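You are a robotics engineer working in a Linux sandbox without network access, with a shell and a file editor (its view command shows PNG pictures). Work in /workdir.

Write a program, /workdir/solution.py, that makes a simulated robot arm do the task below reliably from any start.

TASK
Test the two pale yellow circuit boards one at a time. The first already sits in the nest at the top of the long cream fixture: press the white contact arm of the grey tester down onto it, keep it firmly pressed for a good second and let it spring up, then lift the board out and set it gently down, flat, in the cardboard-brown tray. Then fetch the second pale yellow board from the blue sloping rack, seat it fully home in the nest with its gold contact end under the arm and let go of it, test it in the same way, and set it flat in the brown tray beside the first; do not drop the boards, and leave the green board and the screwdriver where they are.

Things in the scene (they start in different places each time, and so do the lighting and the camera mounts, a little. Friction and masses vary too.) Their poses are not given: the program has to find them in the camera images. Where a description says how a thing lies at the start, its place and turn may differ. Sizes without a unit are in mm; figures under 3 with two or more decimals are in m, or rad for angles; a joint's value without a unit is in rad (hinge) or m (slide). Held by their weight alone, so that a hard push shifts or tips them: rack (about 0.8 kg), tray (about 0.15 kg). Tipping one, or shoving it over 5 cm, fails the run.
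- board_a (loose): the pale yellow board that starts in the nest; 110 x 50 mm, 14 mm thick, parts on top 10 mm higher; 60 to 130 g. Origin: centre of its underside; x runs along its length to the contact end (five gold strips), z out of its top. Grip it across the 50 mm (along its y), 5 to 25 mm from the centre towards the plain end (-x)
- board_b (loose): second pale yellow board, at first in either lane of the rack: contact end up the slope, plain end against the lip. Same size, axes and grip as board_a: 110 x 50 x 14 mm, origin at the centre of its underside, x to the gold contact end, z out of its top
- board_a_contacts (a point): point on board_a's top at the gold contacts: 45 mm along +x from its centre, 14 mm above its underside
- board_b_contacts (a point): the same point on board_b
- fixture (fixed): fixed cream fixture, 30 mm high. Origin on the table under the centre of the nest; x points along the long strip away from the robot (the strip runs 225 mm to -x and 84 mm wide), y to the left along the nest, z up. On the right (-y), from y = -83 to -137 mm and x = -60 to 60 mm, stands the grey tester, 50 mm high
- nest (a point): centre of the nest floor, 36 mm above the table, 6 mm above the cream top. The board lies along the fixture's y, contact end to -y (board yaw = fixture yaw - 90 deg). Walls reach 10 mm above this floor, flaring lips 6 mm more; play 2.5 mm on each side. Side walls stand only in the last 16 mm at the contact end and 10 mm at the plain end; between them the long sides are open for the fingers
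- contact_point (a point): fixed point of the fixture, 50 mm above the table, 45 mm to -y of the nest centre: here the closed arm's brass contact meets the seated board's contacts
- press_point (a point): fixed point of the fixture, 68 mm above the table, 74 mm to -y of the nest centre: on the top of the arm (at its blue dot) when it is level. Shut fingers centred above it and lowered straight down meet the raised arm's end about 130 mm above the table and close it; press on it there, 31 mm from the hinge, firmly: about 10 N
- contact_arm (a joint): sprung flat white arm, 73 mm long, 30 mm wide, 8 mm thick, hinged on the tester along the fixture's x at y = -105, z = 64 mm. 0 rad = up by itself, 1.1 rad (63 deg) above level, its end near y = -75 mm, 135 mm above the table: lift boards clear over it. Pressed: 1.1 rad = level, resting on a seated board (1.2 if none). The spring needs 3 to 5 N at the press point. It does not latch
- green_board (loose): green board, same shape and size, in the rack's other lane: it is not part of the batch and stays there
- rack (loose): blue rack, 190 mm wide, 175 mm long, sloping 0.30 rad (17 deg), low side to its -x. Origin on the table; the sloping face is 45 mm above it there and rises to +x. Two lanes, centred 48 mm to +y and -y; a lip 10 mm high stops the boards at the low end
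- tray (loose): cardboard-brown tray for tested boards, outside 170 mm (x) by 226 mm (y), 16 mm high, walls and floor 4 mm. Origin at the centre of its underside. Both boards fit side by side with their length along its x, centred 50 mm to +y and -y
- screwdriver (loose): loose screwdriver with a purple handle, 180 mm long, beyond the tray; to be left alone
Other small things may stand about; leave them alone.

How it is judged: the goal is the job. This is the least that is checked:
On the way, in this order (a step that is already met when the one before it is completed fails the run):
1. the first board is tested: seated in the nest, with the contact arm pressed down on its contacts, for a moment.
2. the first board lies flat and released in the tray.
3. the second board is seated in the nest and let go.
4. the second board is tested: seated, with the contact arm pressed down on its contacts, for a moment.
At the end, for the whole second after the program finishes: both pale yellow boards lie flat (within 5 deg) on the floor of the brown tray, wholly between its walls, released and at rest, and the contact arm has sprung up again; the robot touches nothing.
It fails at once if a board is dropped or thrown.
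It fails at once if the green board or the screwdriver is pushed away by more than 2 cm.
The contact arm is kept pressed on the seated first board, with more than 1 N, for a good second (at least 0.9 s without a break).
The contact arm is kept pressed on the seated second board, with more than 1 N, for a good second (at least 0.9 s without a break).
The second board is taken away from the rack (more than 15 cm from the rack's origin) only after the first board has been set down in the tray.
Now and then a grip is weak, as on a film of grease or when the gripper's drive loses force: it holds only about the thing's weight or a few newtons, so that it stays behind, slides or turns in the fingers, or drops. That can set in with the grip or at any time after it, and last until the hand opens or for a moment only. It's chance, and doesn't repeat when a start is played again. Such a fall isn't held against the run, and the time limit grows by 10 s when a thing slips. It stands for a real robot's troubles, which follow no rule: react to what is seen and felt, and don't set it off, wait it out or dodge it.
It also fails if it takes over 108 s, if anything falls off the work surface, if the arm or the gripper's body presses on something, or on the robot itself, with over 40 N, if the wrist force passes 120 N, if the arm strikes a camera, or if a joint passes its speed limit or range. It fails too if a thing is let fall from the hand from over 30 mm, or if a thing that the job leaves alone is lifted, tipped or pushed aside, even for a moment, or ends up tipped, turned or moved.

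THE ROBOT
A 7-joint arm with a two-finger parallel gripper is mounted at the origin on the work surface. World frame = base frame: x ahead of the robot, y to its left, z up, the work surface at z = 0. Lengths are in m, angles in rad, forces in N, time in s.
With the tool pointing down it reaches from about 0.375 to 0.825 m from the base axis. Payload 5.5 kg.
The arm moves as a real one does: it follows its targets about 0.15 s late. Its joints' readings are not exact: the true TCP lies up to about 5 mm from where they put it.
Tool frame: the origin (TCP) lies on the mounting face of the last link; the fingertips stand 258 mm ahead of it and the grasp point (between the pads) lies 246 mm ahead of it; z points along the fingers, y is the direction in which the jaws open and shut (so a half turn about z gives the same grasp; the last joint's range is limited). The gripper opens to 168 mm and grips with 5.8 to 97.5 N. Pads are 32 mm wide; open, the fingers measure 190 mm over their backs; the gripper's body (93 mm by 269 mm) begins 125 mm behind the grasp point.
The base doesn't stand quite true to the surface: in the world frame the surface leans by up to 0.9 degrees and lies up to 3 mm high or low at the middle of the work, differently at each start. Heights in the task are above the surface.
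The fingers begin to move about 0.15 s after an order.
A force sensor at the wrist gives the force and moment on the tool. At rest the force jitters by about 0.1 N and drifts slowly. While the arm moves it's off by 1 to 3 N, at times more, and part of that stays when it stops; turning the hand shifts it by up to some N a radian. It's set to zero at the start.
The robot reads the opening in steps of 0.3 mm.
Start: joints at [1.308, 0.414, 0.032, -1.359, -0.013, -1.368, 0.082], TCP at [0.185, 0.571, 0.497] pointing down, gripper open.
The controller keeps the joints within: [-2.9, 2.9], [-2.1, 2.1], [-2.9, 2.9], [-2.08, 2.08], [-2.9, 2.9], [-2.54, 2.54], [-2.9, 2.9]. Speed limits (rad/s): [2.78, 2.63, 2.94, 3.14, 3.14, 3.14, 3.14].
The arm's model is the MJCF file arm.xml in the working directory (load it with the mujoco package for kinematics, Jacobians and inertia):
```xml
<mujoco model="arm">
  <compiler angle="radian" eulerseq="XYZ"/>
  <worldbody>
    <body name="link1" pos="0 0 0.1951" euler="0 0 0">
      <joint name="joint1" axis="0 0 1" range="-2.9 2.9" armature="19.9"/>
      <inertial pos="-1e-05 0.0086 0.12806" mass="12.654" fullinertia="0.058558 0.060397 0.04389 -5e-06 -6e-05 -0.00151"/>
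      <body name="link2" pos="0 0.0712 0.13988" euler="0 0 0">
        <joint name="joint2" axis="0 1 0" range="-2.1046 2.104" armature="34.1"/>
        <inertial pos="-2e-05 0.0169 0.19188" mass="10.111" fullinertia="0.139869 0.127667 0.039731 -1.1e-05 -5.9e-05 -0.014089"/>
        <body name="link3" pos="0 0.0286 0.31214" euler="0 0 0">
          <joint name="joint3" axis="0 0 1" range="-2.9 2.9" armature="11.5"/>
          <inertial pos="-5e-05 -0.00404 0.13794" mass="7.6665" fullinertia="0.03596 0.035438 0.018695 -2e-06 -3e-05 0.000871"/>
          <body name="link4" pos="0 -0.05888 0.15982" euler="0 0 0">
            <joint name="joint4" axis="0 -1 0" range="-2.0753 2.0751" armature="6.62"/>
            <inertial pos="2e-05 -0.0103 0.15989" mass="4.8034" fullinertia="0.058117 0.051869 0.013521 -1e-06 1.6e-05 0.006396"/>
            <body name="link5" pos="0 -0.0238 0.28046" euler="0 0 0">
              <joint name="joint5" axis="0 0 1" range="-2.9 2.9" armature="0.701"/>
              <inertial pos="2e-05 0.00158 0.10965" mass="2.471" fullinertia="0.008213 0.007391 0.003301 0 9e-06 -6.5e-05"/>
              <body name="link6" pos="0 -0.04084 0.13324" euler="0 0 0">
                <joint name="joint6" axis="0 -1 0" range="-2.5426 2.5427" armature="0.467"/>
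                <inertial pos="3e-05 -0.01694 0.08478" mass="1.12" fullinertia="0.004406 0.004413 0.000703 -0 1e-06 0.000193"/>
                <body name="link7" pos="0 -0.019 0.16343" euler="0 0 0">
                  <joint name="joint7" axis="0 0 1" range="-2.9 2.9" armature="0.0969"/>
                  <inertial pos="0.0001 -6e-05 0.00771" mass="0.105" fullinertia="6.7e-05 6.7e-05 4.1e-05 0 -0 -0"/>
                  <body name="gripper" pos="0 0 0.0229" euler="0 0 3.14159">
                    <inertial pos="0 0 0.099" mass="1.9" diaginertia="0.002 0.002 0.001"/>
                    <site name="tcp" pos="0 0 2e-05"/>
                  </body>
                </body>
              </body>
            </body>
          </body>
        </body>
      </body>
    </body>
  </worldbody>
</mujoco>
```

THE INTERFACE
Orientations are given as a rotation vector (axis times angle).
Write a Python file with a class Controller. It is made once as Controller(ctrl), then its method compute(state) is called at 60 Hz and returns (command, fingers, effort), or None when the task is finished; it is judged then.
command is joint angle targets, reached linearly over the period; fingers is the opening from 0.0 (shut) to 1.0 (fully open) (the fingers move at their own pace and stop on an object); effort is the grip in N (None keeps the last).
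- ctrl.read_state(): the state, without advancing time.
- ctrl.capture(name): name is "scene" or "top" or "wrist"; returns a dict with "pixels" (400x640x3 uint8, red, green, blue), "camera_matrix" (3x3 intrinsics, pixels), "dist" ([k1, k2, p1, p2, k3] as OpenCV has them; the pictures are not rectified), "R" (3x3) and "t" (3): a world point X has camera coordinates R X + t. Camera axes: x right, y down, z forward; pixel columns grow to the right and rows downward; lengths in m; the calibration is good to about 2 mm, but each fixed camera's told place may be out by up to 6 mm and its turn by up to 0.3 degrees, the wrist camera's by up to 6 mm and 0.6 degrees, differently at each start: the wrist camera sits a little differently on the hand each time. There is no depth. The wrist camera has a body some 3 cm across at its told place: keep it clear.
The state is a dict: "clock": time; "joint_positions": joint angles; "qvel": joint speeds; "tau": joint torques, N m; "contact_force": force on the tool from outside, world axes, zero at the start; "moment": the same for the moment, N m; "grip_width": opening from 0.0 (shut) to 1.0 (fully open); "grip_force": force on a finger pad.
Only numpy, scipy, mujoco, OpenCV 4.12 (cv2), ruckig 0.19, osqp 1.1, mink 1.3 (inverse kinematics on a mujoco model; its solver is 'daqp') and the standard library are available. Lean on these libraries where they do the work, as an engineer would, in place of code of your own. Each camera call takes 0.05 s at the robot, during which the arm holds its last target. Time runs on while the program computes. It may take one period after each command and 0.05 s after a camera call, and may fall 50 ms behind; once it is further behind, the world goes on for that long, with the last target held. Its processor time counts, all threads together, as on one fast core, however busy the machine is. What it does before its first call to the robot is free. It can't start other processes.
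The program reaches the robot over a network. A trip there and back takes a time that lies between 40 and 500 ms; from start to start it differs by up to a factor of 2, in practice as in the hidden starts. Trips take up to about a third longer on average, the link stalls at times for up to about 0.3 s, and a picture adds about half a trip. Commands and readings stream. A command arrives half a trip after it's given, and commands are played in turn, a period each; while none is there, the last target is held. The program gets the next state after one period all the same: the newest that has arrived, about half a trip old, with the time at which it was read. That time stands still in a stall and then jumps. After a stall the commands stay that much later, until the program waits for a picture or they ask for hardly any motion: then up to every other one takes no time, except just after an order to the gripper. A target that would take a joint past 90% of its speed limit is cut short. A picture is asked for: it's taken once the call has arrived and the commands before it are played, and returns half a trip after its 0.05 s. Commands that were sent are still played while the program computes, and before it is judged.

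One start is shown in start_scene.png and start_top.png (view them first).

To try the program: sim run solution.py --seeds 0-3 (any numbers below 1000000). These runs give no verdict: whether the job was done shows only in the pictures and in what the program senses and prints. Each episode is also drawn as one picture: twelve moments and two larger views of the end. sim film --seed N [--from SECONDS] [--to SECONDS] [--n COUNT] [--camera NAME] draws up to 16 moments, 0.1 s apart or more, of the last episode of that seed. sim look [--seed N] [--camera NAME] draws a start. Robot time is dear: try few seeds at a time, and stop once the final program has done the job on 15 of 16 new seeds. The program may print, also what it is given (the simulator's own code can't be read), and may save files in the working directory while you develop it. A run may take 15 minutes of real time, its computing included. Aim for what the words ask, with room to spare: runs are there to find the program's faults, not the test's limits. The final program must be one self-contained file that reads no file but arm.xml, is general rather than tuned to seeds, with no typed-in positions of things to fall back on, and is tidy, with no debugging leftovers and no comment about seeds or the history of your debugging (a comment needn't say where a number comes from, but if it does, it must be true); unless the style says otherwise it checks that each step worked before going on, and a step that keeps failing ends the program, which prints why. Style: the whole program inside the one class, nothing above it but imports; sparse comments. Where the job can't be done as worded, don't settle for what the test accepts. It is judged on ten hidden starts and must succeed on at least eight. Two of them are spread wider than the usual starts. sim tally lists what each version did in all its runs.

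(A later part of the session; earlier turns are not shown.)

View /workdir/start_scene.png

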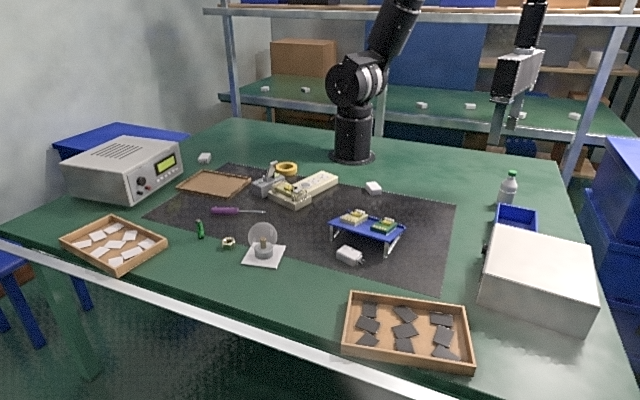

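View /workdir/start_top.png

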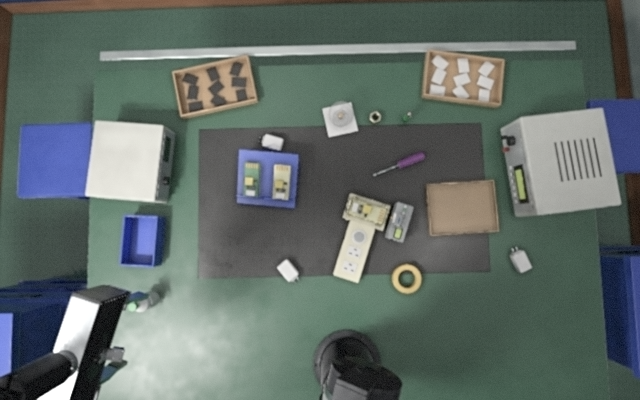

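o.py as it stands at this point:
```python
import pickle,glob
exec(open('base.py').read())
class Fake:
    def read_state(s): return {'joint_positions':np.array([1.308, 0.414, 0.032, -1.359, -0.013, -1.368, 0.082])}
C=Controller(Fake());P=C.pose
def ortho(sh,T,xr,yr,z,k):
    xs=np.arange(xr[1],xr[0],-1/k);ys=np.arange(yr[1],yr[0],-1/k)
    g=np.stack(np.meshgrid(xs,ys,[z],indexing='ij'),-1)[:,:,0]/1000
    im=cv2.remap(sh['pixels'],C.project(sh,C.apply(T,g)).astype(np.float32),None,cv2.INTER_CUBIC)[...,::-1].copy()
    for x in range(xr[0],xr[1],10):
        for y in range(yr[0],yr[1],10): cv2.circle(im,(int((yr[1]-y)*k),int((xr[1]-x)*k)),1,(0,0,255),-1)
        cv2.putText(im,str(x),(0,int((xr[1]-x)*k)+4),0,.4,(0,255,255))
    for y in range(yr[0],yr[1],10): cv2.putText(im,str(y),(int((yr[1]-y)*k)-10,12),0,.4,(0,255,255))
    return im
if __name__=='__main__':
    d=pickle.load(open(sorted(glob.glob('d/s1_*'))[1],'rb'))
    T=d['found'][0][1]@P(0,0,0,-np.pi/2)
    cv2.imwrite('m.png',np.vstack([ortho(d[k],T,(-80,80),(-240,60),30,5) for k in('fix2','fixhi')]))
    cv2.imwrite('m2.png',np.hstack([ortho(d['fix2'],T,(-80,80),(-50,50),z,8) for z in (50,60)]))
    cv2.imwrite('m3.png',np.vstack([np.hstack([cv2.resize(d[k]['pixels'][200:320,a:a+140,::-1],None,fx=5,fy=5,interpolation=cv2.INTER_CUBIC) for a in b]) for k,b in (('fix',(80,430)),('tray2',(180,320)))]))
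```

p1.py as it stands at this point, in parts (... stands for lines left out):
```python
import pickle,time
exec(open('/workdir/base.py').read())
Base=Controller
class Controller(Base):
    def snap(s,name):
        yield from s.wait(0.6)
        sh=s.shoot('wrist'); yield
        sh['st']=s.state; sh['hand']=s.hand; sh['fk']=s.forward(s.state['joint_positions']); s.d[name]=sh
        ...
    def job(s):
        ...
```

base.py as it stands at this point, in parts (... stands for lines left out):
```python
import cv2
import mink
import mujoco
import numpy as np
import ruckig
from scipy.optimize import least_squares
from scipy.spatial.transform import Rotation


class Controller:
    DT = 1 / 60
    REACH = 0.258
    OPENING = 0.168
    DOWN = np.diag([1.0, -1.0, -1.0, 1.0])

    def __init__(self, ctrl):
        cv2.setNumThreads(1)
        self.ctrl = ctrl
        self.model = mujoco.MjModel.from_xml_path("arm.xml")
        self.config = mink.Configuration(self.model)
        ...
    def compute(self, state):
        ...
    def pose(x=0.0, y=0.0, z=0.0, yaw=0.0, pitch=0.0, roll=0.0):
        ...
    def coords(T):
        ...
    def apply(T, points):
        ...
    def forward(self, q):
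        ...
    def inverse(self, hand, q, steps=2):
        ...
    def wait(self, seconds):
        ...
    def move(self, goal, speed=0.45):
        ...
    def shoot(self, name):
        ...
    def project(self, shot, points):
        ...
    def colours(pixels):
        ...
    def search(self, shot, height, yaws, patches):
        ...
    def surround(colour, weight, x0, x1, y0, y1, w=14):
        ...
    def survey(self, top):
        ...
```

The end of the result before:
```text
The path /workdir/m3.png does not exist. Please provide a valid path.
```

```bash
cd /workdir; sed -i 's/^C=Controller(Fake())/Controller.job=lambda s:None\nC=Controller(Fake())/' o.py; python o.py && python -c "
import cv2,numpy as np
a=cv2.imread('m.png');cv2.imwrite('m.jpg',a);cv2.imwrite('m2.jpg',cv2.imread('m2.png'));cv2.imwrite('m3.jpg',cv2.imread('m3.png'))"; ls
```

```text
arm.xml
base.py
d
m.jpg
m.png
m2.jpg
m2.png
m3.jpg
m3.png
o.py
p0.py
p1.py
pics
start_scene.png
start_top.png
```

View /workdir/m.jpg

View /workdir/m2.jpg

View /workdir/m3.jpg

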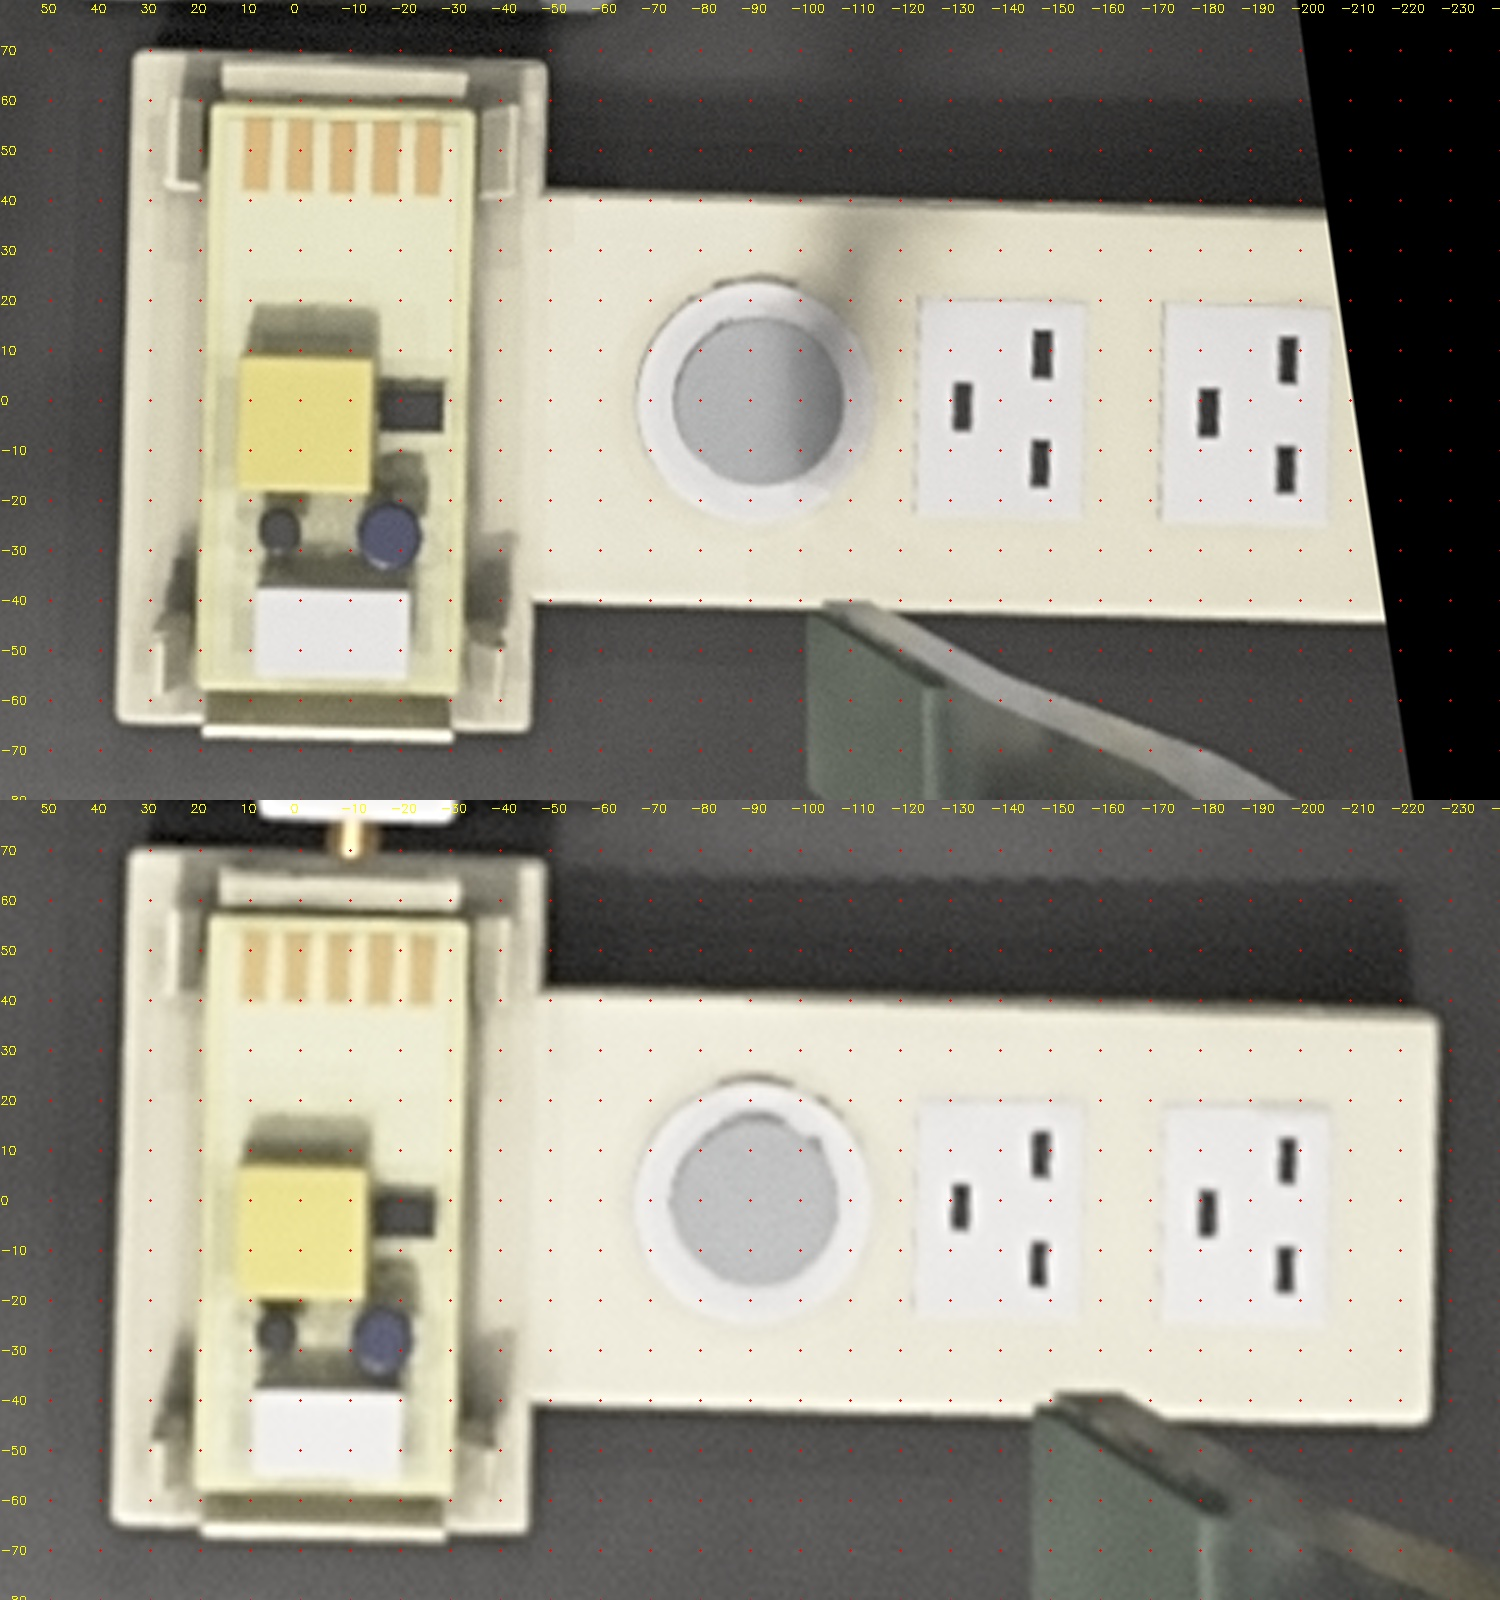

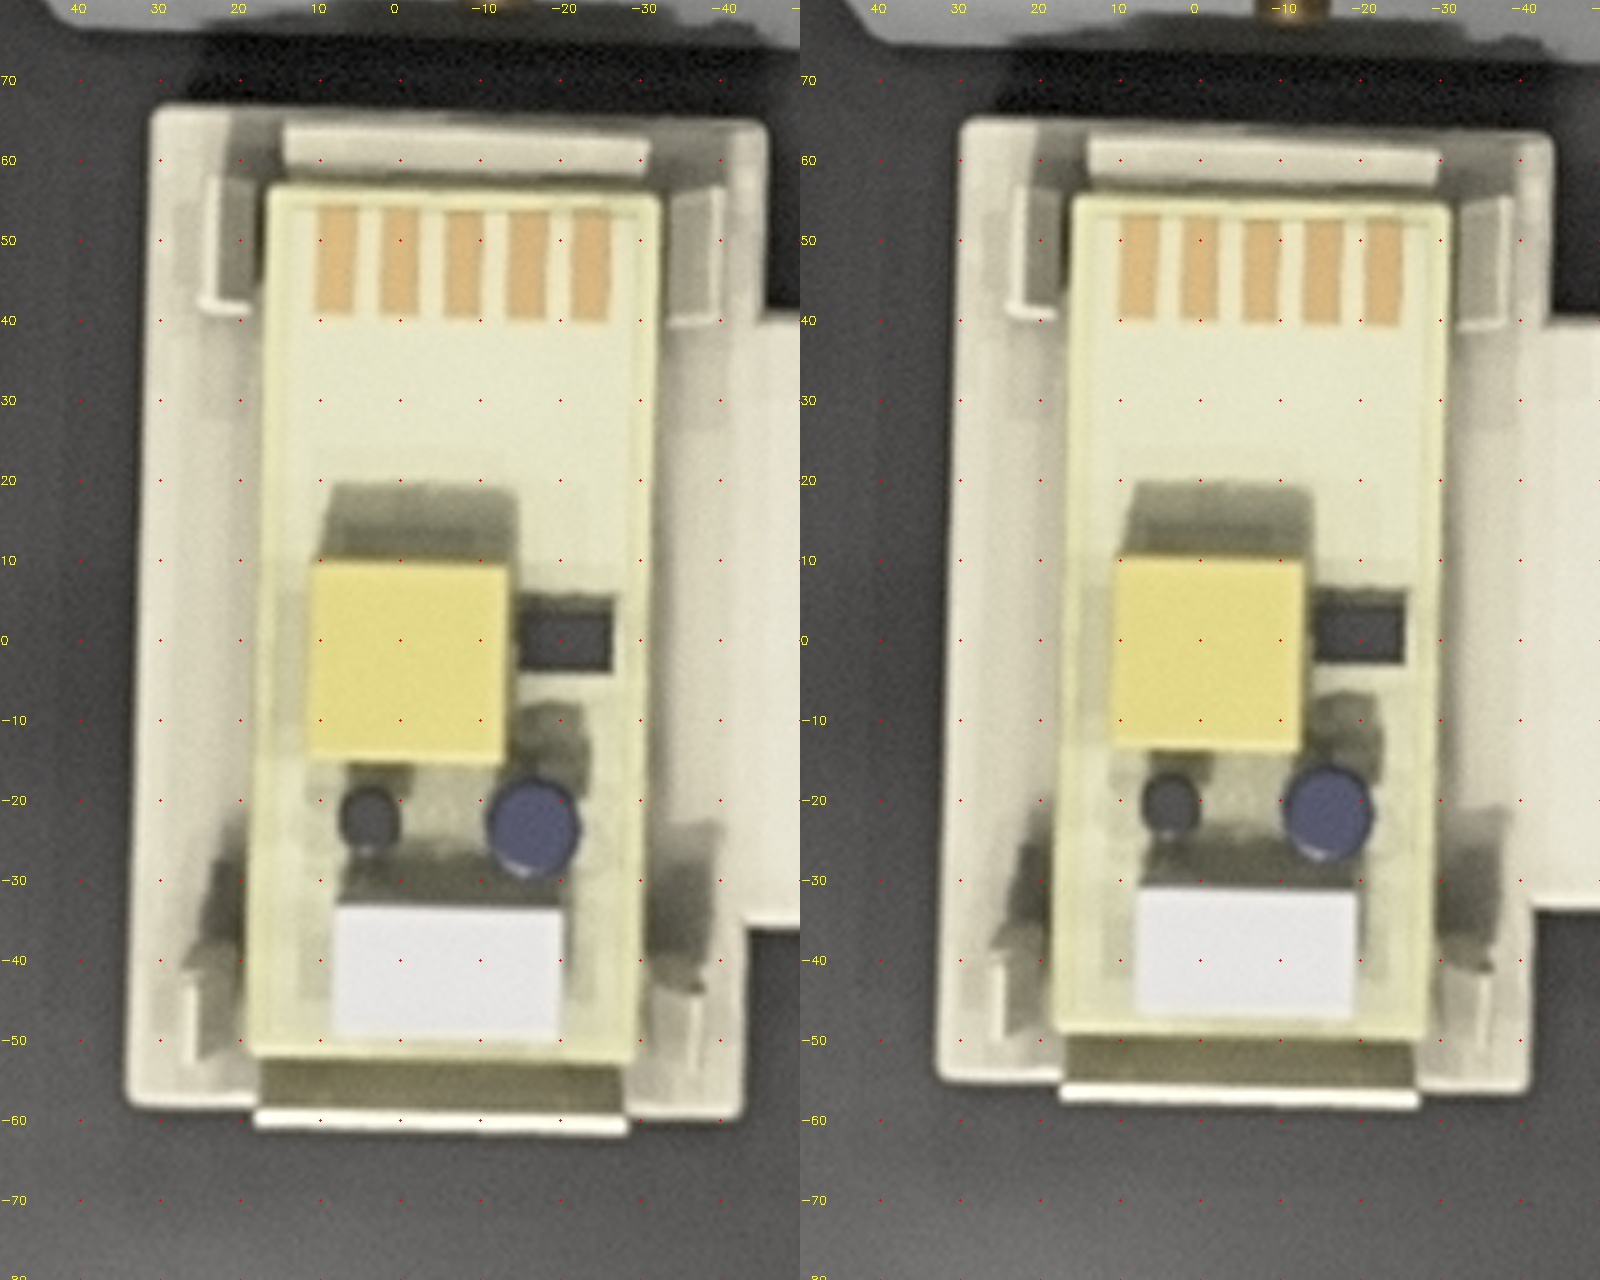

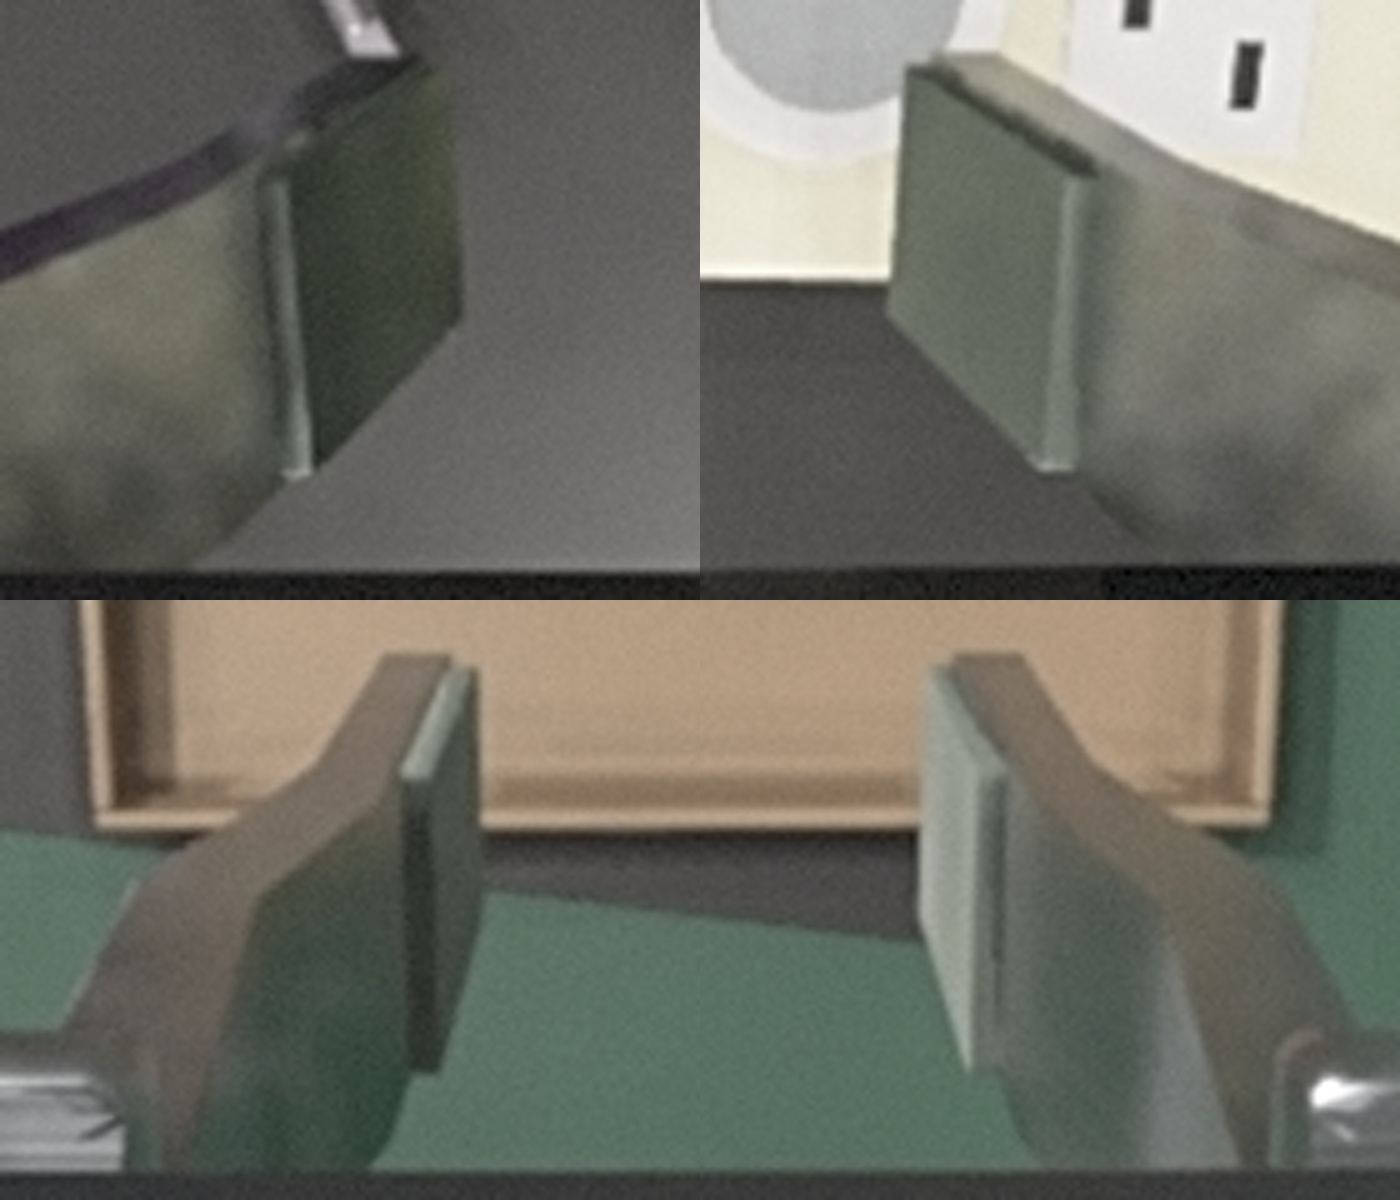

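```bash
cd /workdir; cat >> base.py <<'E'

    @staticmethod
    def edge(a, b, outward, contrast, spacing=2.5):
        """Samples along an edge given in mm, as rows of point, outward normal and inside-minus-outside colour."""
        a, b = np.array(a, float), np.array(b, float)
        n = max(1, int(np.linalg.norm(b - a) / spacing) - 1)
        points = np.linspace(a, b, n + 2)[1:-1] / 1000
        return np.c_[points, np.tile(np.r_[outward, contrast / np.linalg.norm(contrast)], (n, 1))]

    def outline(self, x0, x1, y0, y1, z, contrast, spacing=2.5):
        return [self.edge((x0, y0, z), (x0, y1, z), (-1, 0, 0), contrast, spacing),
                self.edge((x1, y0, z), (x1, y1, z), (1, 0, 0), contrast, spacing),
                self.edge((x0, y0, z), (x1, y0, z), (0, -1, 0), contrast, spacing),
                self.edge((x0, y1, z), (x1, y1, z), (0, 1, 0), contrast, spacing)]

    def board_edges(self):
        edges = self.outline(-55, 55, -25, 25, 13.5, (1, 1, -0.5), 6)
        edges += self.outline(-16, 8, -7, 17, 24, (1, 0.3, -1)) + self.outline(-50, -34, -14, 14, 22, (-0.3, -0.3, 1))
        edges += self.outline(-6, 2, -20, -8, 17, (-1, -1, -1))[::2]
        for y in range(-16, 17, 8):
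            edges += self.outline(38, 52, y - 2.5, y + 2.5, 14.4, (0.7, -0.5, -1), 1.6)[:2]
            edges += self.outline(38, 52, y - 2.5, y + 2.5, 14.4, (0.7, -0.5, -1), 3.4)[2:]
        return edges

    def fixture_edges(self):
        light = (1, 1, 1)
        edges = self.outline(-41.5, 41.5, -67.7, 67.7, 29, light, 5)[1:2] + self.outline(-223, -45, -41.5, 41.5, 29, light, 8)[2:]
        for side in (-1, 1):
            edges += [self.edge((-41.5, 44 * side, 29), (-41.5, 67 * side, 29), (-1, 0, 0), light)]
            edges += self.outline(27 * side, 41 * side, -67.7, 67.7, 29, light)[2:]
        for x, y in ((-127, 0), (-143, 11), (-143, -11), (-177, 0), (-193, 11), (-193, -11)):
            edges += self.outline(x - 2, x + 2, y - 5, y + 5, 31.5, (-1, -1, -1))
        return edges

    def tray_edges(self):
        return self.outline(-85, 85, -113, 113, 16, (1, -0.2, -0.4), 6)

    def pad_edges(self, width):
        edges = []
        for side in (-1, 1):
            y = side * width * 500
            edges += [self.edge((-14, y, 0), (14, y, 0), (0, -side, 0), (-1, 0.7, 0.2), 1.2),
                      self.edge((-15, y, 1), (-15, y, 28), (-1, 0, 0), (-1, 0.7, 0.2), 1.5),
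                      self.edge((16, y + 3.5 * side, 0), (16, y + 10.5 * side, 0), (1, 0, 0), (-1, -0.5, 0), 1)]
        return edges

    def fit(self, shot, edges, guess, spread, windows=(10, 6, 4, 2.5, 2.5)):
        """Pose that lays the model's edges on those in the picture, and the share of them that are found."""
        model = np.vstack(edges)
        image = cv2.GaussianBlur(shot["pixels"].astype(np.float32), (0, 0), 0.7)
        x = np.zeros(6)

        def pixels(x, points):
            return self.project(shot, self.apply(guess @ self.pose(*x * spread), points))

        for window in windows:
            uv = pixels(x, model[:, :3])
            along = pixels(x, model[:, :3] + 1e-3 * model[:, 9:]) - uv
            normal = along[:, ::-1] * [1, -1] / np.linalg.norm(along, axis=1, keepdims=True)
            normal *= np.sign(((pixels(x, model[:, :3] + 1e-3 * model[:, 3:6]) - uv) * normal).sum(1))[:, None]
            offsets = np.arange(-window - 0.5, window + 0.6, 0.25)
            line = (uv[:, None] + offsets[:, None] * normal[:, None]).astype(np.float32)
            profile = np.einsum("ijk,ik->ij", cv2.remap(image, line, None, cv2.INTER_CUBIC), model[:, 6:9])
            step, offsets = profile[:, :-4] - profile[:, 4:], offsets[2:-2]
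            peak = np.pad((step[:, 1:-1] >= step[:, :-2]) & (step[:, 1:-1] > step[:, 2:]), ((0, 0), (1, 1)))
            merit = peak * (step > 3) * step * np.exp(-(offsets / window) ** 2)
            visible = (uv > 3).all(1) & (uv < [637, self.LAST_ROW]).all(1)
            found = visible & (merit.max(1) > 0)
            if found.sum() < 12:
                return guess, 0.0
            seen = (uv + offsets[merit.argmax(1), None] * normal)[found]

            def residual(x):
                return ((pixels(x, model[found, :3]) - seen) * normal[found]).sum(1)

            def cost(x):
                r, scale = residual(x), window / 5
                return np.r_[np.sign(r) * scale * np.sqrt(np.log1p((r / scale) ** 2)), x]

            x = least_squares(cost, x, method="lm", max_nfev=60).x
        self.dbg = (found, residual(x), seen, uv)
        return guess @ self.pose(*x * spread), (np.abs(residual(x)) < 1).sum() / max(visible.sum(), 0.6 * len(model))
E
python - <<'E'
s=open('/workdir/base.py').read()
s=s.replace("contrast / np.linalg.norm(contrast)], (n, 1))]","contrast / np.linalg.norm(contrast), (b - a) / np.linalg.norm(b - a)], (n, 1))]")
s=s.replace("    REACH = 0.258\n","    REACH = 0.258\n    LAST_ROW = 312\n")
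open('/workdir/base.py','w').write(s)
E
cat > t1.py <<'E'
from o import *
import time
np.set_printoptions(precision=1,suppress=True,linewidth=200)
U=np.array([1000]*3+[57.3]*3)
def per(edges):
    f,r,_,_=C.dbg; R=np.full(len(f),np.nan);R[f]=r
    i=np.cumsum([len(e) for e in edges])[:-1]
    return np.array([np.nanmedian(a) if np.isfinite(a).any() else np.nan for a in np.split(R,i)])
if __name__=='__main__':
  for fn in sorted(glob.glob('d/s1_*')):
    d=pickle.load(open(fn,'rb'))
    for k in('fixhi','fix','fix2','fix3','fix4'):
        t=time.time()
        F,q=C.fit(d[k],C.fixture_edges(),d['found'][0][1],np.array([.01,.01,.006,.05,.015,.015]),(24,16,10,6,4,2.5,2.5));pf=per(C.fixture_edges())
        B,q2=C.fit(d[k],C.board_edges(),F@P(0,0,.036,-np.pi/2),np.array([.01,.01,.01,.1,.1,.1]),(5,4,2.5,2.5))
        print(k,C.coords(F)*U,round(q,2),C.coords(np.linalg.inv(F@P(0,0,.036,-np.pi/2))@B)*U,round(q2,2),round(time.time()-t,2))
        print('   F',pf);print('   B',per(C.board_edges()))
    r=d['found'][2];b=r[1]@P(0,0,0.045,0,-0.3)@P(-0.015,r[2]/1000)
    for k in('rack','rack2'):
        B,q=C.fit(d[k],C.board_edges(),b,np.array([.01,.01,.01,.1,.1,.1]),(20,14,10,6,4,2.5,2.5))
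        print(k,C.coords(np.linalg.inv(b)@B)*U,q);print('   B',per(C.board_edges()))
    T,q=C.fit(d['tray'],C.tray_edges(),d['found'][1][1],np.array([.01,.01,.006,.05,.015,.015]),(24,16,10,6,4,2.5,2.5));print(C.coords(T)*U,q,per(C.tray_edges()))
E
python t1.py
```

```text
fixhi [601.9  11.7  -0.4  10.1  -0.7  -0. ] 0.96 [-0.3 -0.8 -3.5  0.2  0.4 -3.8] 0.93 0.1
   F [-0.   0.2 -0.2 -0.2 -0.6  0.1 -0.5  0.2  0.2  0.5  0.  -0.   0.8  0.5  0.3 -0.   1.   0.7  0.  -0.   0.8  0.7  0.3 -0.   1.   0.2  0.5 -0.3  0.8  0.5  0.3  0.2  1. ]
   B [-0.   0.2  0.  -0.  -0.5  0.   0.3 -0.4 -2.3 -0.2 -0.7  0.2  0.7  0.3  0.5 -0.  -0.   0.3  0.3 -0.  -0.   0.3  0.4 -0.   0.2  0.5  0.6 -0.  -0.   0.3  0.3 -0.   0.2  0.5]
fix [602.3  11.9  -1.9  10.2  -0.3   0. ] 0.86 [-0.1 -0.8 -0.8  0.   0.4 -3.9] 0.92 0.14
   F [-0.   0.1 -0.3 -0.2 -0.1 -0.  -0.5  0.8  0.2  0.5 -0.   0.3  0.7  0.6  0.2  0.6  0.7  0.3 -0.3  0.3  0.4  0.5  0.2  0.3  0.4  0.   0.5  0.3  0.2  0.5  0.2  0.3  0.7]
   B [ 0.8  0.5  0.7  0.3 -0.5  0.1  0.3 -0.4 -1.  -0.1 -0.8  1.1  0.8 -0.   0.3 -0.3 -0.   0.3  0.2 -0.4 -0.3  0.   0.3 -0.3 -0.   0.5  0.  -0.3 -0.3 -0.   0.5 -0.   0.3  0.2]
fix2 [601.9  12.   -1.7  10.3  -0.4   0.3] 0.99 [ 0.  -0.9 -1.2 -0.1 -0.3 -4. ] 0.96 0.13
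   F [ 0.  -0.3 -0.7 -0.8 -0.   0.  -0.3  0.5  0.3  0.7  0.   0.5  0.3  0.5  0.   1.   0.3  0.2 -0.2  0.7  0.   0.2  0.3  1.   0.3  0.2  0.5  0.7  0.3  0.2  0.3  1.   0. ]
   B [ 0.   0.9  0.7  0.2 -0.4 -0.   0.3 -0.6 -0.3  0.  -0.8  0.8  0.5 -0.   0.2 -0.8  0.   0.2  0.1 -0.6 -0.2 -0.   0.4 -0.3  0.   0.5  0.4 -0.1  0.   0.2  0.5 -0.1  0.   0.5]
fix3 [602.2  12.9  -1.5  10.4  -0.2  -0.1] 0.93 [ 0.2 -0.1 -1.3 -0.2 -0.   0.8] 0.9 0.12
   F [-0.  -0.5 -0.3 -0.4  0.3  0.   0.2  0.1  0.1  0.2  0.   0.3  0.2  0.2  0.5  0.5  0.5  0.2 -0.2  0.3 -0.   nan  nan  nan  nan  nan  nan  nan  nan  nan  nan  nan  nan]
   B [-0.   0.7  0.2  0.2 -0.3  0.   1.4 -2.1  0.   0.   0.  -0.   0.2 -0.1  0.3 -0.3 -0.3  0.   0.  -0.3 -0.3  0.   0.4 -0.  -0.  -0.   0.3 -0.3  0.  -0.   0.5 -0.   0.3  0.2]
fix4 [602.8   6.7  -1.2  10.3  -0.5  -0. ] 1.0 [ 0.2 -0.8 -2.  -0.1  0.5 -2.6] 1.0 0.11
   F [ 0.  -0.  -0.3 -0.8 -0.   0.2 -0.5  0.2  0.3  0.7  0.1  0.   0.7  0.7  0.3  0.   1.   0.7 -0.2 -0.2  0.7  nan  nan  nan  nan  nan  nan  nan  nan  nan  nan  nan  nan]
   B [-0.2  0.5  0.3  0.  -0.5 -0.   0.3 -0.6 -0.2 -0.3 -0.4  0.4  0.5  0.   0.5 -0.   0.2  0.3  0.4 -0.3 -0.   0.5  0.5 -0.   0.2  0.5  0.5 -0.1 -0.   0.5  0.5 -0.  -0.   0.8]
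rack [-4.8 -5.7  5.5  4.4 -1.2 -7.7] 0.48484848484848486
   B [-1.7 -0.4 -0.3  0.2 -0.6 -0.9  nan  nan -2.  -0.1 -1.5  0.3 -0.5  nan -1.   0.9  0.5  0.3 -0.8  0.3 -0.   0.1  0.   0.   0.1  0.2  0.4 -0.8  0.1  0.2  nan  nan  nan -1.2]
rack2 [-6.5 -5.7  3.1  4.3  0.2 -7.4] 0.45454545454545453
   B [-1.2 -0.5  0.  -0.  -0.7 -0.7  nan  nan -1.7 -0.2 -1.5  0.1 -0.9  1.2 -1.   1.3  0.3  0.5 -0.4  0.1  0.   0.3  0.1  0.2  0.4  0.4  0.3 -0.8  0.3 -0.   nan  nan  nan -1.6]
[ 410.6 -409.3   -9.4    0.7   -0.1    0.5] 1.0 [-0.  0.  0.  0.]
fixhi [ 566.9 -101.8    0.7  -21.6   -1.2    0.3] 0.95 [-0.3 -0.7 -2.4  0.   1.1 -2.6] 0.98 0.12
   F [-0.  -0.3 -0.3 -0.5 -0.3 -0.  -0.5  0.1 -0.   0.5  0.   0.2  0.8  0.7  0.3  0.2  0.8  0.5  0.   0.2  0.8  0.5  0.  -0.   0.8  0.7  0.1 -0.   0.8  0.7  0.3  0.2  0.8]
   B [ 0.1  0.5  0.3  0.  -0.7  0.1  0.3 -0.4 -0.2 -0.2 -0.3  0.6  0.5  0.2  0.5  0.  -0.   0.5  0.3 -0.3 -0.   0.5  0.5 -0.1  0.2  0.5  0.6  0.   0.2  0.5  0.5  0.  -0.   0.3]
fix [ 566.2 -101.9   -0.2  -21.5   -1.2    0.4] 0.89 [-0.1 -0.8 -1.  -0.1 -0.1 -3.6] 0.93 0.17
   F [-0.  -0.5 -0.5 -0.6 -0.  -0.2 -0.3  0.3  0.2  0.5 -0.   1.  -0.2  0.5 -0.   1.2  0.1  0.3 -0.   0.7 -0.2  0.3 -0.   0.9 -0.2  0.3  0.5  0.9 -0.4  0.5  0.2  1.2 -0.2]
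   B [ 0.   0.5  0.8  0.4 -0.5  0.   0.6 -0.3 -2.  -0.  -0.5  0.8  0.5  0.   0.3 -0.2  0.   0.2  0.2 -0.7 -0.2 -0.   0.6 -0.4  0.   0.2  0.4 -0.2  0.   0.2  0.1 -0.5  0.  -0. ]
fix2 [ 566.1 -101.6   -0.5  -21.4   -1.1    0.3] 0.99 [ 0.3 -0.9 -0.7 -0.1 -0.2 -3.8] 0.93 0.16
   F [-0.  -0.5 -0.5 -0.7  0.  -0.  -0.3  0.1  0.2  0.5 -0.   0.3  0.2  0.5 -0.   0.5  0.5  0.3 -0.3  0.5  0.2  0.  -0.   0.3 -0.   0.3  0.2  0.8  0.2  0.5  0.2  0.5  0.5]
   B [-0.1  1.2  0.9  0.4 -0.3  0.   0.4 -0.2 -0.1 -0.  -0.6  0.9  0.7  0.2  0.4 -1.   0.2  0.   0.2 -0.3 -0.   0.   0.5  0.2 -0.   0.3  0.7 -0.4 -0.   0.3  0.7 -0.3 -0.3  0.2]
fix3 [ 566.7 -101.4   -0.2  -21.5   -1.1    0.1] 0.99 [ 0.2 -0.1 -1.1 -0.2  0.2  0.7] 0.88 0.12
   F [-0.  -0.4 -0.4 -0.4 -0.1 -0.3  0.   0.3  0.3  0.5  0.   0.3  0.4  0.5  0.3  0.3  0.7  0.5 -0.2  0.1  0.4  nan  nan  nan  nan  nan  nan  nan  nan  nan  nan  nan  nan]
   B [-0.2  1.   0.2  0.2 -0.5  0.   1.3 -2.1  0.  -0.2 -0.2 -0.   0.5 -0.1  0.5 -0.1 -0.3  0.3  0.1 -0.4 -0.5 -0.   0.1  0.  -0.2 -0.   0.2 -0.1 -0.2 -0.  -0.  -0.1 -0.2 -0.3]
fix4 [ 567.7 -100.7    0.5  -21.5   -0.8    0. ] 1.0 [ 0.3 -0.6 -1.3 -0.2  0.9 -2.3] 1.0 0.11
   F [-0.   0.  -0.3 -0.5 -0.2 -0.  -0.5  0.1  0.2  0.8 -0.  -0.2  1.   0.8 -0.   0.   1.   0.8 -0.  -0.2  0.7  nan  nan  nan  nan  nan  nan  nan  nan  nan  nan  nan  nan]
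   B [-0.5  0.5  0.3  0.2 -0.5  0.   0.2 -0.5 -0.2 -0.5 -0.5  0.5  0.5  0.2  0.5 -0.1  0.3  0.2  0.5 -0.2  0.   0.2  0.5 -0.   0.3  0.5  0.6 -0.3  0.   0.5  0.5 -0.   0.   0.2]
rack [ 1.   4.6  4.8 -0.2 -1.1 -0.7] 0.806060606060606
   B [-2.  -1.3 -0.  -0.  -0.   nan  0.7 -0.9 -0.  -1.2 -0.6  0.3  0.3  0.2  0.1  0.2  0.   0.2  0.3  0.7  0.3  0.2  0.   0.5  0.   0.5 -0.5  0.2  0.   0.2 -0.   1.1  0.3  0.5]
rack2 [ 1.7  2.9  5.6 -5.5 -0.9  7.5] 0.47878787878787876
   B [-2.1 -0.9 -0.  -0.1 -0.   nan  nan  nan  0.  -1.2  0.2 -0.5  0.2  nan  nan -1.3 -1.5  0.2  0.3 -0.2 -0.5 -0.1  0.1  0.7  0.3  0.2 -0.5  1.1  0.3  0.1 -0.9  1.6 -0.1  0.1]
[ 387.6 -402.6   -6.4    7.4   -0.4    0.5] 1.0 [-0.  0. -0.  0.]
```

```bash
cd /workdir; cat > t2.py <<'E'
from t1 import *
np.set_printoptions(precision=2)
import sys
for name,fe,off in(('board',C.board_edges,P(0,0,.036,-np.pi/2)),('fix',C.fixture_edges,P())):
  E=fe();rows=[[] for e in E]
  for fn in sorted(glob.glob('d/s1_*')):
    d=pickle.load(open(fn,'rb'))
    for k in('fixhi','fix','fix2','fix3','fix4'):
        F,q=C.fit(d[k],C.fixture_edges(),d['found'][0][1],np.array([.01,.01,.006,.05,.015,.015]),(24,16,10,6,4,2.5,2.5))
        B=F@off
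        C.fit(d[k],E,B,np.ones(6)*1e-7,(3,));r=per(E)
        cam=np.linalg.inv(d[k]['view']@B)[:3,3]
        for i,e in enumerate(E):
            p=e[:,:3].mean(0);n=e[0,3:6];s=np.linalg.norm(np.diff(C.project(d[k],C.apply(B,np.array([p,p+n*1e-3]))),axis=0))
            rows[i].append((-r[i]/s,(p-cam)@n/(cam-p)[2]))
  for i,e in enumerate(E[:18]):
    a=np.array(rows[i]);print(i,e[:,:3].mean(0)*1000,e[0,3:5],a[:,0],a[:5,1])
E
python t2.py
```

```text
0 [-55.    0.   13.5] [-1.  0.] [-0.73 -0.53 -0.5  -0.52 -0.41 -0.48 -0.34 -0.49 -0.51 -0.41] [0.3  0.45 0.33 0.33 0.16]
1 [55.   0.  13.5] [1. 0.] [-0.44 -0.3  -0.71 -0.3  -0.41 -0.43 -0.44 -0.56 -0.44 -0.41] [-0.02 -0.03  0.09  0.07  0.15]
2 [  0.  -25.   13.5] [ 0. -1.] [-0.46 -0.47 -0.46 -0.32 -0.21 -0.23 -0.47 -0.46 -0.32 -0.42] [0.1  0.13 0.13 0.34 0.16]
3 [ 0.  25.  13.5] [0. 1.] [-0.   -0.16 -0.31 -0.32 -0.2  -0.22 -0.31 -0.45 -0.16 -0.2 ] [ 0.03  0.06  0.05 -0.16 -0.03]
4 [-16.   5.  24.] [-1.  0.] [-0.11  0.    0.   -0.32 -0.2   0.    0.16 -0.15 -0.15 -0.4 ] [0.21 0.31 0.19 0.19 0.05]
5 [ 8.  5. 24.] [1. 0.] [ 0.44  0.15 -0.    0.31  0.4   0.44 -0.    0.14  0.37  0.6 ] [-0.15 -0.22 -0.09 -0.1   0.01]
6 [-4. -7. 24.] [ 0. -1.] [-1.33 -1.14 -1.04 -0.93 -0.81 -0.66 -1.12 -0.95 -0.92 -0.8 ] [0.05 0.07 0.07 0.29 0.12]
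7 [-4. 17. 24.] [0. 1.] [1.11 1.06 1.04 1.16 0.98 0.66 0.82 0.73 1.07 0.78] [ 0.01  0.03  0.02 -0.2  -0.05]
8 [-50.  -0.  22.] [-1.  0.] [ 1.66  0.51 -0.32 -0.5  -0.4  -0.12  0.99 -0.32 -0.49 -0.6 ] [0.3  0.44 0.32 0.32 0.15]
9 [-34.  -0.  22.] [1. 0.] [0.93 0.33 0.31 0.49 0.81 0.69 0.16 0.31 0.64 1.  ] [-0.26 -0.38 -0.25 -0.26 -0.11]
10 [-42. -14.  22.] [ 0. -1.] [-0.23 -0.31 -0.31 -0.32  0.    0.   -0.31 -0.15 -0.    0.  ] [0.07 0.09 0.1  0.31 0.14]
11 [-42.  14.  22.] [0. 1.] [ 0.23 -0.    0.15  0.   -0.   -0.22 -0.   -0.    0.   -0.  ] [ 0.    0.02  0.01 -0.21 -0.06]
12 [ -6. -14.  17.] [-1.  0.] [-0.92 -0.48 -0.31 -0.64 -0.83 -0.68 -0.16 -0.6  -0.63 -1.02] [0.18 0.27 0.14 0.15 0.02]
13 [ -2. -20.  17.] [ 0. -1.] [-0.79 -0.39 -0.38 -0.08 -0.21 -0.45 -0.31 -0.3  -0.08 -0.42] [0.09 0.11 0.12 0.33 0.15]
14 [ 38.  -16.   14.4] [-1.  0.] [-0.44 -0.23 -0.07 -0.3  -0.42 -0.44 -0.07 -0.36 -0.37 -0.62] [ 0.07  0.1  -0.02 -0.01 -0.1 ]
15 [ 52.  -16.   14.4] [1. 0.] [-0.    0.15  0.43  0.3   0.21 -0.11 -0.    0.7   0.15  0.41] [-0.03 -0.04  0.08  0.06  0.14]
16 [ 45.  -18.5  14.4] [ 0. -1.] [-0.44 -0.3  -0.15  0.16 -0.21 -0.22 -0.15  0.15  0.15 -0.21] [0.08 0.11 0.11 0.32 0.15]
17 [ 45.  -13.5  14.4] [0. 1.] [ 0.44  0.15 -0.   -0.16 -0.21 -0.44 -0.15 -0.15 -0.15 -0.  ] [-0.07 -0.09 -0.09 -0.3  -0.13]
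0 [41.5  0.  29. ] [1. 0.] [-0.  0.  0. -0.  0. -0. -0.  0. -0. -0.] [ 0.07  0.11  0.11 -0.09  0.02]
1 [-134.   -41.5   29. ] [ 0. -1.] [-0.   -0.98  0.16  0.33 -0.    0.23  0.32  0.16  0.24 -0.  ] [-0.05 -0.08  0.03  0.02  0.1 ]
2 [-134.    41.5   29. ] [0. 1.] [0.25 0.18 0.53 0.18 0.23 0.25 0.36 0.35 0.36 0.23] [0.26 0.37 0.26 0.26 0.12]
3 [-41.5 -55.5  29. ] [-1.  0.] [0.23 0.16 0.48 0.25 0.68 0.47 0.32 0.48 0.17 0.45] [0.13 0.18 0.18 0.37 0.2 ]
4 [-34.  -67.7  29. ] [ 0. -1.] [ 0.57  0.08  0.   -0.16  0.11  0.22  0.    0.    0.    0.33] [0.01 0.01 0.13 0.11 0.17]
5 [-34.   67.7  29. ] [0. 1.] [-0.13 -0.   -0.    0.   -0.22  0.    0.09 -0.    0.18  0.  ] [0.32 0.46 0.35 0.35 0.19]
6 [-41.5  55.5  29. ] [-1.  0.] [ 0.49  0.35  0.17 -0.09  0.46  0.49  0.17  0.26  0.    0.45] [0.13 0.18 0.18 0.37 0.2 ]
7 [ 34.  -67.7  29. ] [ 0. -1.] [-0.23 -0.47 -0.23 -0.08 -0.11 -0.   -0.15 -0.07 -0.23 -0.21] [0.01 0.01 0.13 0.11 0.17]
8 [34.  67.7 29. ] [0. 1.] [-0.13 -0.19 -0.18 -0.19 -0.21  0.   -0.18 -0.18 -0.18 -0.21] [0.32 0.46 0.35 0.35 0.19]
9 [-129.     0.    31.5] [-1.  0.] [-0.48 -0.51 -0.5  -0.17 -0.75 -0.48 -0.34 -0.34 -0.35 -0.74] [0.35 0.49 0.49 0.68 0.43]
10 [-125.     0.    31.5] [1. 0.] [-0.24  0.    0.   -0.   -0.25 -0.   -0.    0.   -0.   -0.  ] [-0.34 -0.48 -0.48 -0.66 -0.42]
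11 [-127.    -5.    31.5] [ 0. -1.] [-0.   -0.17 -0.33 -0.34 -0.   -0.24 -0.51 -0.16 -0.17  0.23] [-0.14 -0.21 -0.09 -0.1   0.01]
12 [-127.     5.    31.5] [0. 1.] [-0.73 -0.35 -0.17 -0.17 -0.7  -0.72 -0.   -0.16 -0.34 -0.92] [0.17 0.24 0.13 0.14 0.02]
13 [-145.    11.    31.5] [-1.  0.] [-0.48 -0.34 -0.34 -0.18 -0.76 -0.73 -0.35 -0.34 -0.36 -0.76] [0.39 0.55 0.55 0.73 0.47]
14 [-141.    11.    31.5] [1. 0.] [-0.24  0.    0.   -0.18 -0.25 -0.24 -0.17  0.   -0.18 -0.  ] [-0.38 -0.53 -0.54 -0.72 -0.46]
15 [-143.     6.    31.5] [ 0. -1.] [-0.   -0.35 -0.66 -0.34 -0.23 -0.24 -0.69 -0.33 -0.17 -0.  ] [-0.17 -0.25 -0.13 -0.14 -0.02]
16 [-143.    16.    31.5] [0. 1.] [-0.98 -0.35 -0.17 -0.35 -0.94 -0.97 -0.   -0.17 -0.52 -0.93] [0.19 0.28 0.17 0.18 0.05]
17 [-145.   -11.    31.5] [-1.  0.] [-0.72 -0.34 -0.17 -0.17 -0.76 -0.48 -0.17 -0.17 -0.35 -0.76] [0.39 0.55 0.55 0.73 0.47]
```

```bash
cd /workdir; python - <<'E'
s=open('base.py').read()
s=s.replace("self.outline(-55, 55, -25, 25, 13.5","self.outline(-54.6, 54.6, -24.7, 24.7, 13.5").replace("-16, 8, -7, 17","-16, 8, -6, 18").replace("(-0.3, -0.3, 1)","(-0.45, -0.45, 1)")
s=s.replace("x - 2, x + 2, y - 5, y + 5","x - 1.8, x + 1.8, y - 4.8, y + 4.8").replace("(-6, 2, -20, -8, 17","(-5.6, 2, -19.7, -8, 17")
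open('base.py','w').write(s)
E
cat > p2.py <<'E'
import pickle,time
exec(open('/workdir/base.py').read())
Base=Controller
np.set_printoptions(precision=2,suppress=True,linewidth=200)
U=np.array([1000]*3+[57.3]*3)
inv=np.linalg.inv
class Controller(Base):
    def compute(s,st):
        r=super().compute(st)
        s.d['log'].append((s.tag,st,s.hand.copy()))
        if r is None: pickle.dump(s.d,open(f'd/s2_{time.time():.3f}.pkl','wb'))
        return r
    def snap(s,name):
        yield from s.wait(0.5)
        sh=s.shoot('wrist'); sh['view']=s.fix@sh['view']; yield
        sh['st']=s.state; sh['hand']=s.hand; s.d[name]=sh
        return sh
    def down(s,v,lim,zmin):
        f0=s.state['contact_force'][2]
        while s.state['contact_force'][2]-f0<lim and s.hand[2,3]>zmin:
            s.hand=s.pose(0,0,-v/60)@s.hand; s.q=s.inverse(s.hand,s.q); yield
    def job(s):
        s.d={'log':[]};s.tag='go';s.fix=np.eye(4);P=s.pose
        top=s.d['top']=s.shoot('top'); mount=s.shoot('wrist')['view']@s.hand
        f,tr,r=s.survey(top)
        s.width=0.12
        yield from s.move(P(0.55,0,0.24,0))
        yield from s.move(tr[1]@P(-0.005,0,0.2))
        yield from s.move(tr[1]@P(-0.005,0,0.06)); sh=yield from s.snap('cal')
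        T,q=s.fit(dict(sh,view=mount),s.pad_edges(s.state['grip_width']*.168),P(),np.array([.005,.005,.005,.01,.001,.001]),(16,10,6,4,2.5,2.5))
        print('cal',s.coords(T)*U,q); s.fix=mount@T@inv(mount); s.d['mount']=mount
        yield from s.move(tr[1]@P(-0.03,0,0.17)); sh=yield from s.snap('tray')
        Tr,q=s.fit(sh,s.tray_edges(),tr[1],np.array([.01,.01,.006,.05,.015,.015]),(24,16,10,6,4,2.5,2.5));print('tray',s.coords(Tr)*U,q)
        s.width=.168
        yield from s.move(f[1]@P(0,0.045,0.17,-np.pi/2))
        yield from s.move(f[1]@P(0,0.045,0.085,-np.pi/2)); sh=yield from s.snap('fix')
        F,q=s.fit(sh,s.fixture_edges(),f[1],np.array([.01,.01,.006,.05,.015,.015]),(24,16,10,6,4,2.5,2.5));print('fix',s.coords(F)*U,q)
        N=F@P(0,0,.036,-np.pi/2); s.d['F']=F; s.d['Tr']=Tr
        B,q=s.fit(sh,s.board_edges(),N,np.array([.01,.01,.01,.1,.1,.1]),(5,4,2.5,2.5));print('B',s.coords(inv(N)@B)*U,q)
        s.width=0
        yield from s.move(F@P(0,0.045,0.155,-np.pi/2))
        yield from s.move(F@P(0,-0.070,0.155,-np.pi/2)); yield from s.snap('pre')
        s.tag='press'
        yield from s.move(F@P(0,-0.070,0.115,-np.pi/2),0.04)
        yield from s.move(F@P(0,-0.066,0.074,-np.pi/2),0.04)
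        yield from s.wait(0.5)
        yield from s.down(0.003,6,F[2,3]+0.062)
        yield from s.wait(1.2); yield from s.snap('pressed')
        yield from s.move(F@P(0,-0.070,0.155,-np.pi/2),0.1); s.tag='go'
        s.width=0.075
        yield from s.move(N@P(-0.01,0,0.119))
        yield from s.move(N@P(-0.01,0,0.002),0.15); yield from s.snap('pregrasp'); s.tag='grip'
        s.width=0; yield from s.wait(1); sh=yield from s.snap('grasp')
        B,q=s.fit(sh,s.board_edges(),N,np.array([.01,.01,.01,.1,.1,.1]),(5,4,2.5,2.5));print('inhand',s.coords(inv(s.hand)@B)*U,q)
        yield from s.move(N@P(-0.01,0,0.03),0.05); s.tag='go'
        yield from s.move(N@P(-0.025,0,0.125)); sh=yield from s.snap('held')
        B,q=s.fit(sh,s.board_edges(),s.hand@P(.01,0,-.002),np.array([.01,.01,.01,.1,.1,.1]),(5,4,2.5,2.5));print('inhand',s.coords(inv(s.hand)@B)*U,q)
        yield from s.move(Tr@P(-0.01,0.047,0.16))
        yield from s.move(Tr@P(-0.01,0.047,0.014)); yield from s.wait(0.5); s.tag='place'
        yield from s.down(0.005,4,Tr[2,3])
        yield from s.wait(0.8); s.width=0.07; yield from s.wait(0.8); s.tag='go'
        yield from s.move(Tr@P(-0.01,0.047,0.08)); yield from s.snap('placed')
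E
sim run p2.py --seeds 4-5
cat > t3.py <<'E'
from t1 import *
np.set_printoptions(precision=2)
d=pickle.load(open(sorted(glob.glob('d/s2_*'))[0],'rb'))
for i,(tag,st,h) in enumerate(d['log']):
    if tag!='go' and i%7==0:
        F=np.linalg.inv(d['Tr'] if tag=='place' else d['F'])
        print(tag,round(st['clock'],2),(F@h)[:3,3]*1e3,(F@C.forward(st['joint_positions']))[:3,3]*1e3,F[:3,:3]@st['contact_force'],F[:3,:3]@st['moment'],round(st['grip_width']*168,1),round(st['grip_force'],1))
im=[d[k]['pixels'][...,::-1] for k in ('cal','fix','pre','pressed','grasp','held')]
cv2.imwrite('m.jpg',np.vstack([np.hstack(im[i:i+2]) for i in range(0,6,2)]))
E
python t3.py
```

```text
seed 4: stopped at 16.16 s: the force at the wrist passed 120 N (16.16 s, 1.58 s of it while the program computed)
  peaks (forces smoothed over 0.04 s; joint_speed as a share of its limit): {'wrist_N': 120.11, 'joint_speed': 0.67}
  printed:
    cal [ 2.64 -0.38 -3.78  0.32  0.    0.  ] 1.0
    tray [ 455.24 -362.26    1.51   -4.31    0.62   -0.  ] 0.9047619047619048
    fix [584.09  97.14   1.55 -10.39   0.1   -0.08] 0.9851851851851852
    B [-0.09 -0.34 -1.73  0.33 -0.34 -1.03] 1.0
seed 5: stopped at 15.38 s: the force at the wrist passed 120 N (15.38 s, 1.67 s of it while the program computed)
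  peaks (forces smoothed over 0.04 s; joint_speed as a share of its limit): {'wrist_N': 120.71, 'joint_speed': 0.59}
  printed:
    cal [ 5.91 -1.95 -1.69 -0.31  0.   -0.  ] 1.0
    tray [ 460.87 -218.05   -7.31    5.22   -0.08    0.63] 0.9126984126984127
    fix [635.84  33.22  -1.88  12.78  -0.42   0.21] 0.9259259259259259
    B [ 0.21  0.12 -0.57  0.    0.44  0.06] 1.0
seed 4 drawn, picture: /workdir/pics/film_6_4.png
seed 5 drawn, picture: /workdir/pics/film_6_5.png
2 run
Traceback (most recent call last):
  File "/workdir/t3.py", line 3, in <module>
    d=pickle.load(open(sorted(glob.glob('d/s2_*'))[0],'rb'))
                       ~~~~~~~~~~~~~~~~~~~~~~~~~~~^^^
IndexError: list index out of range
```

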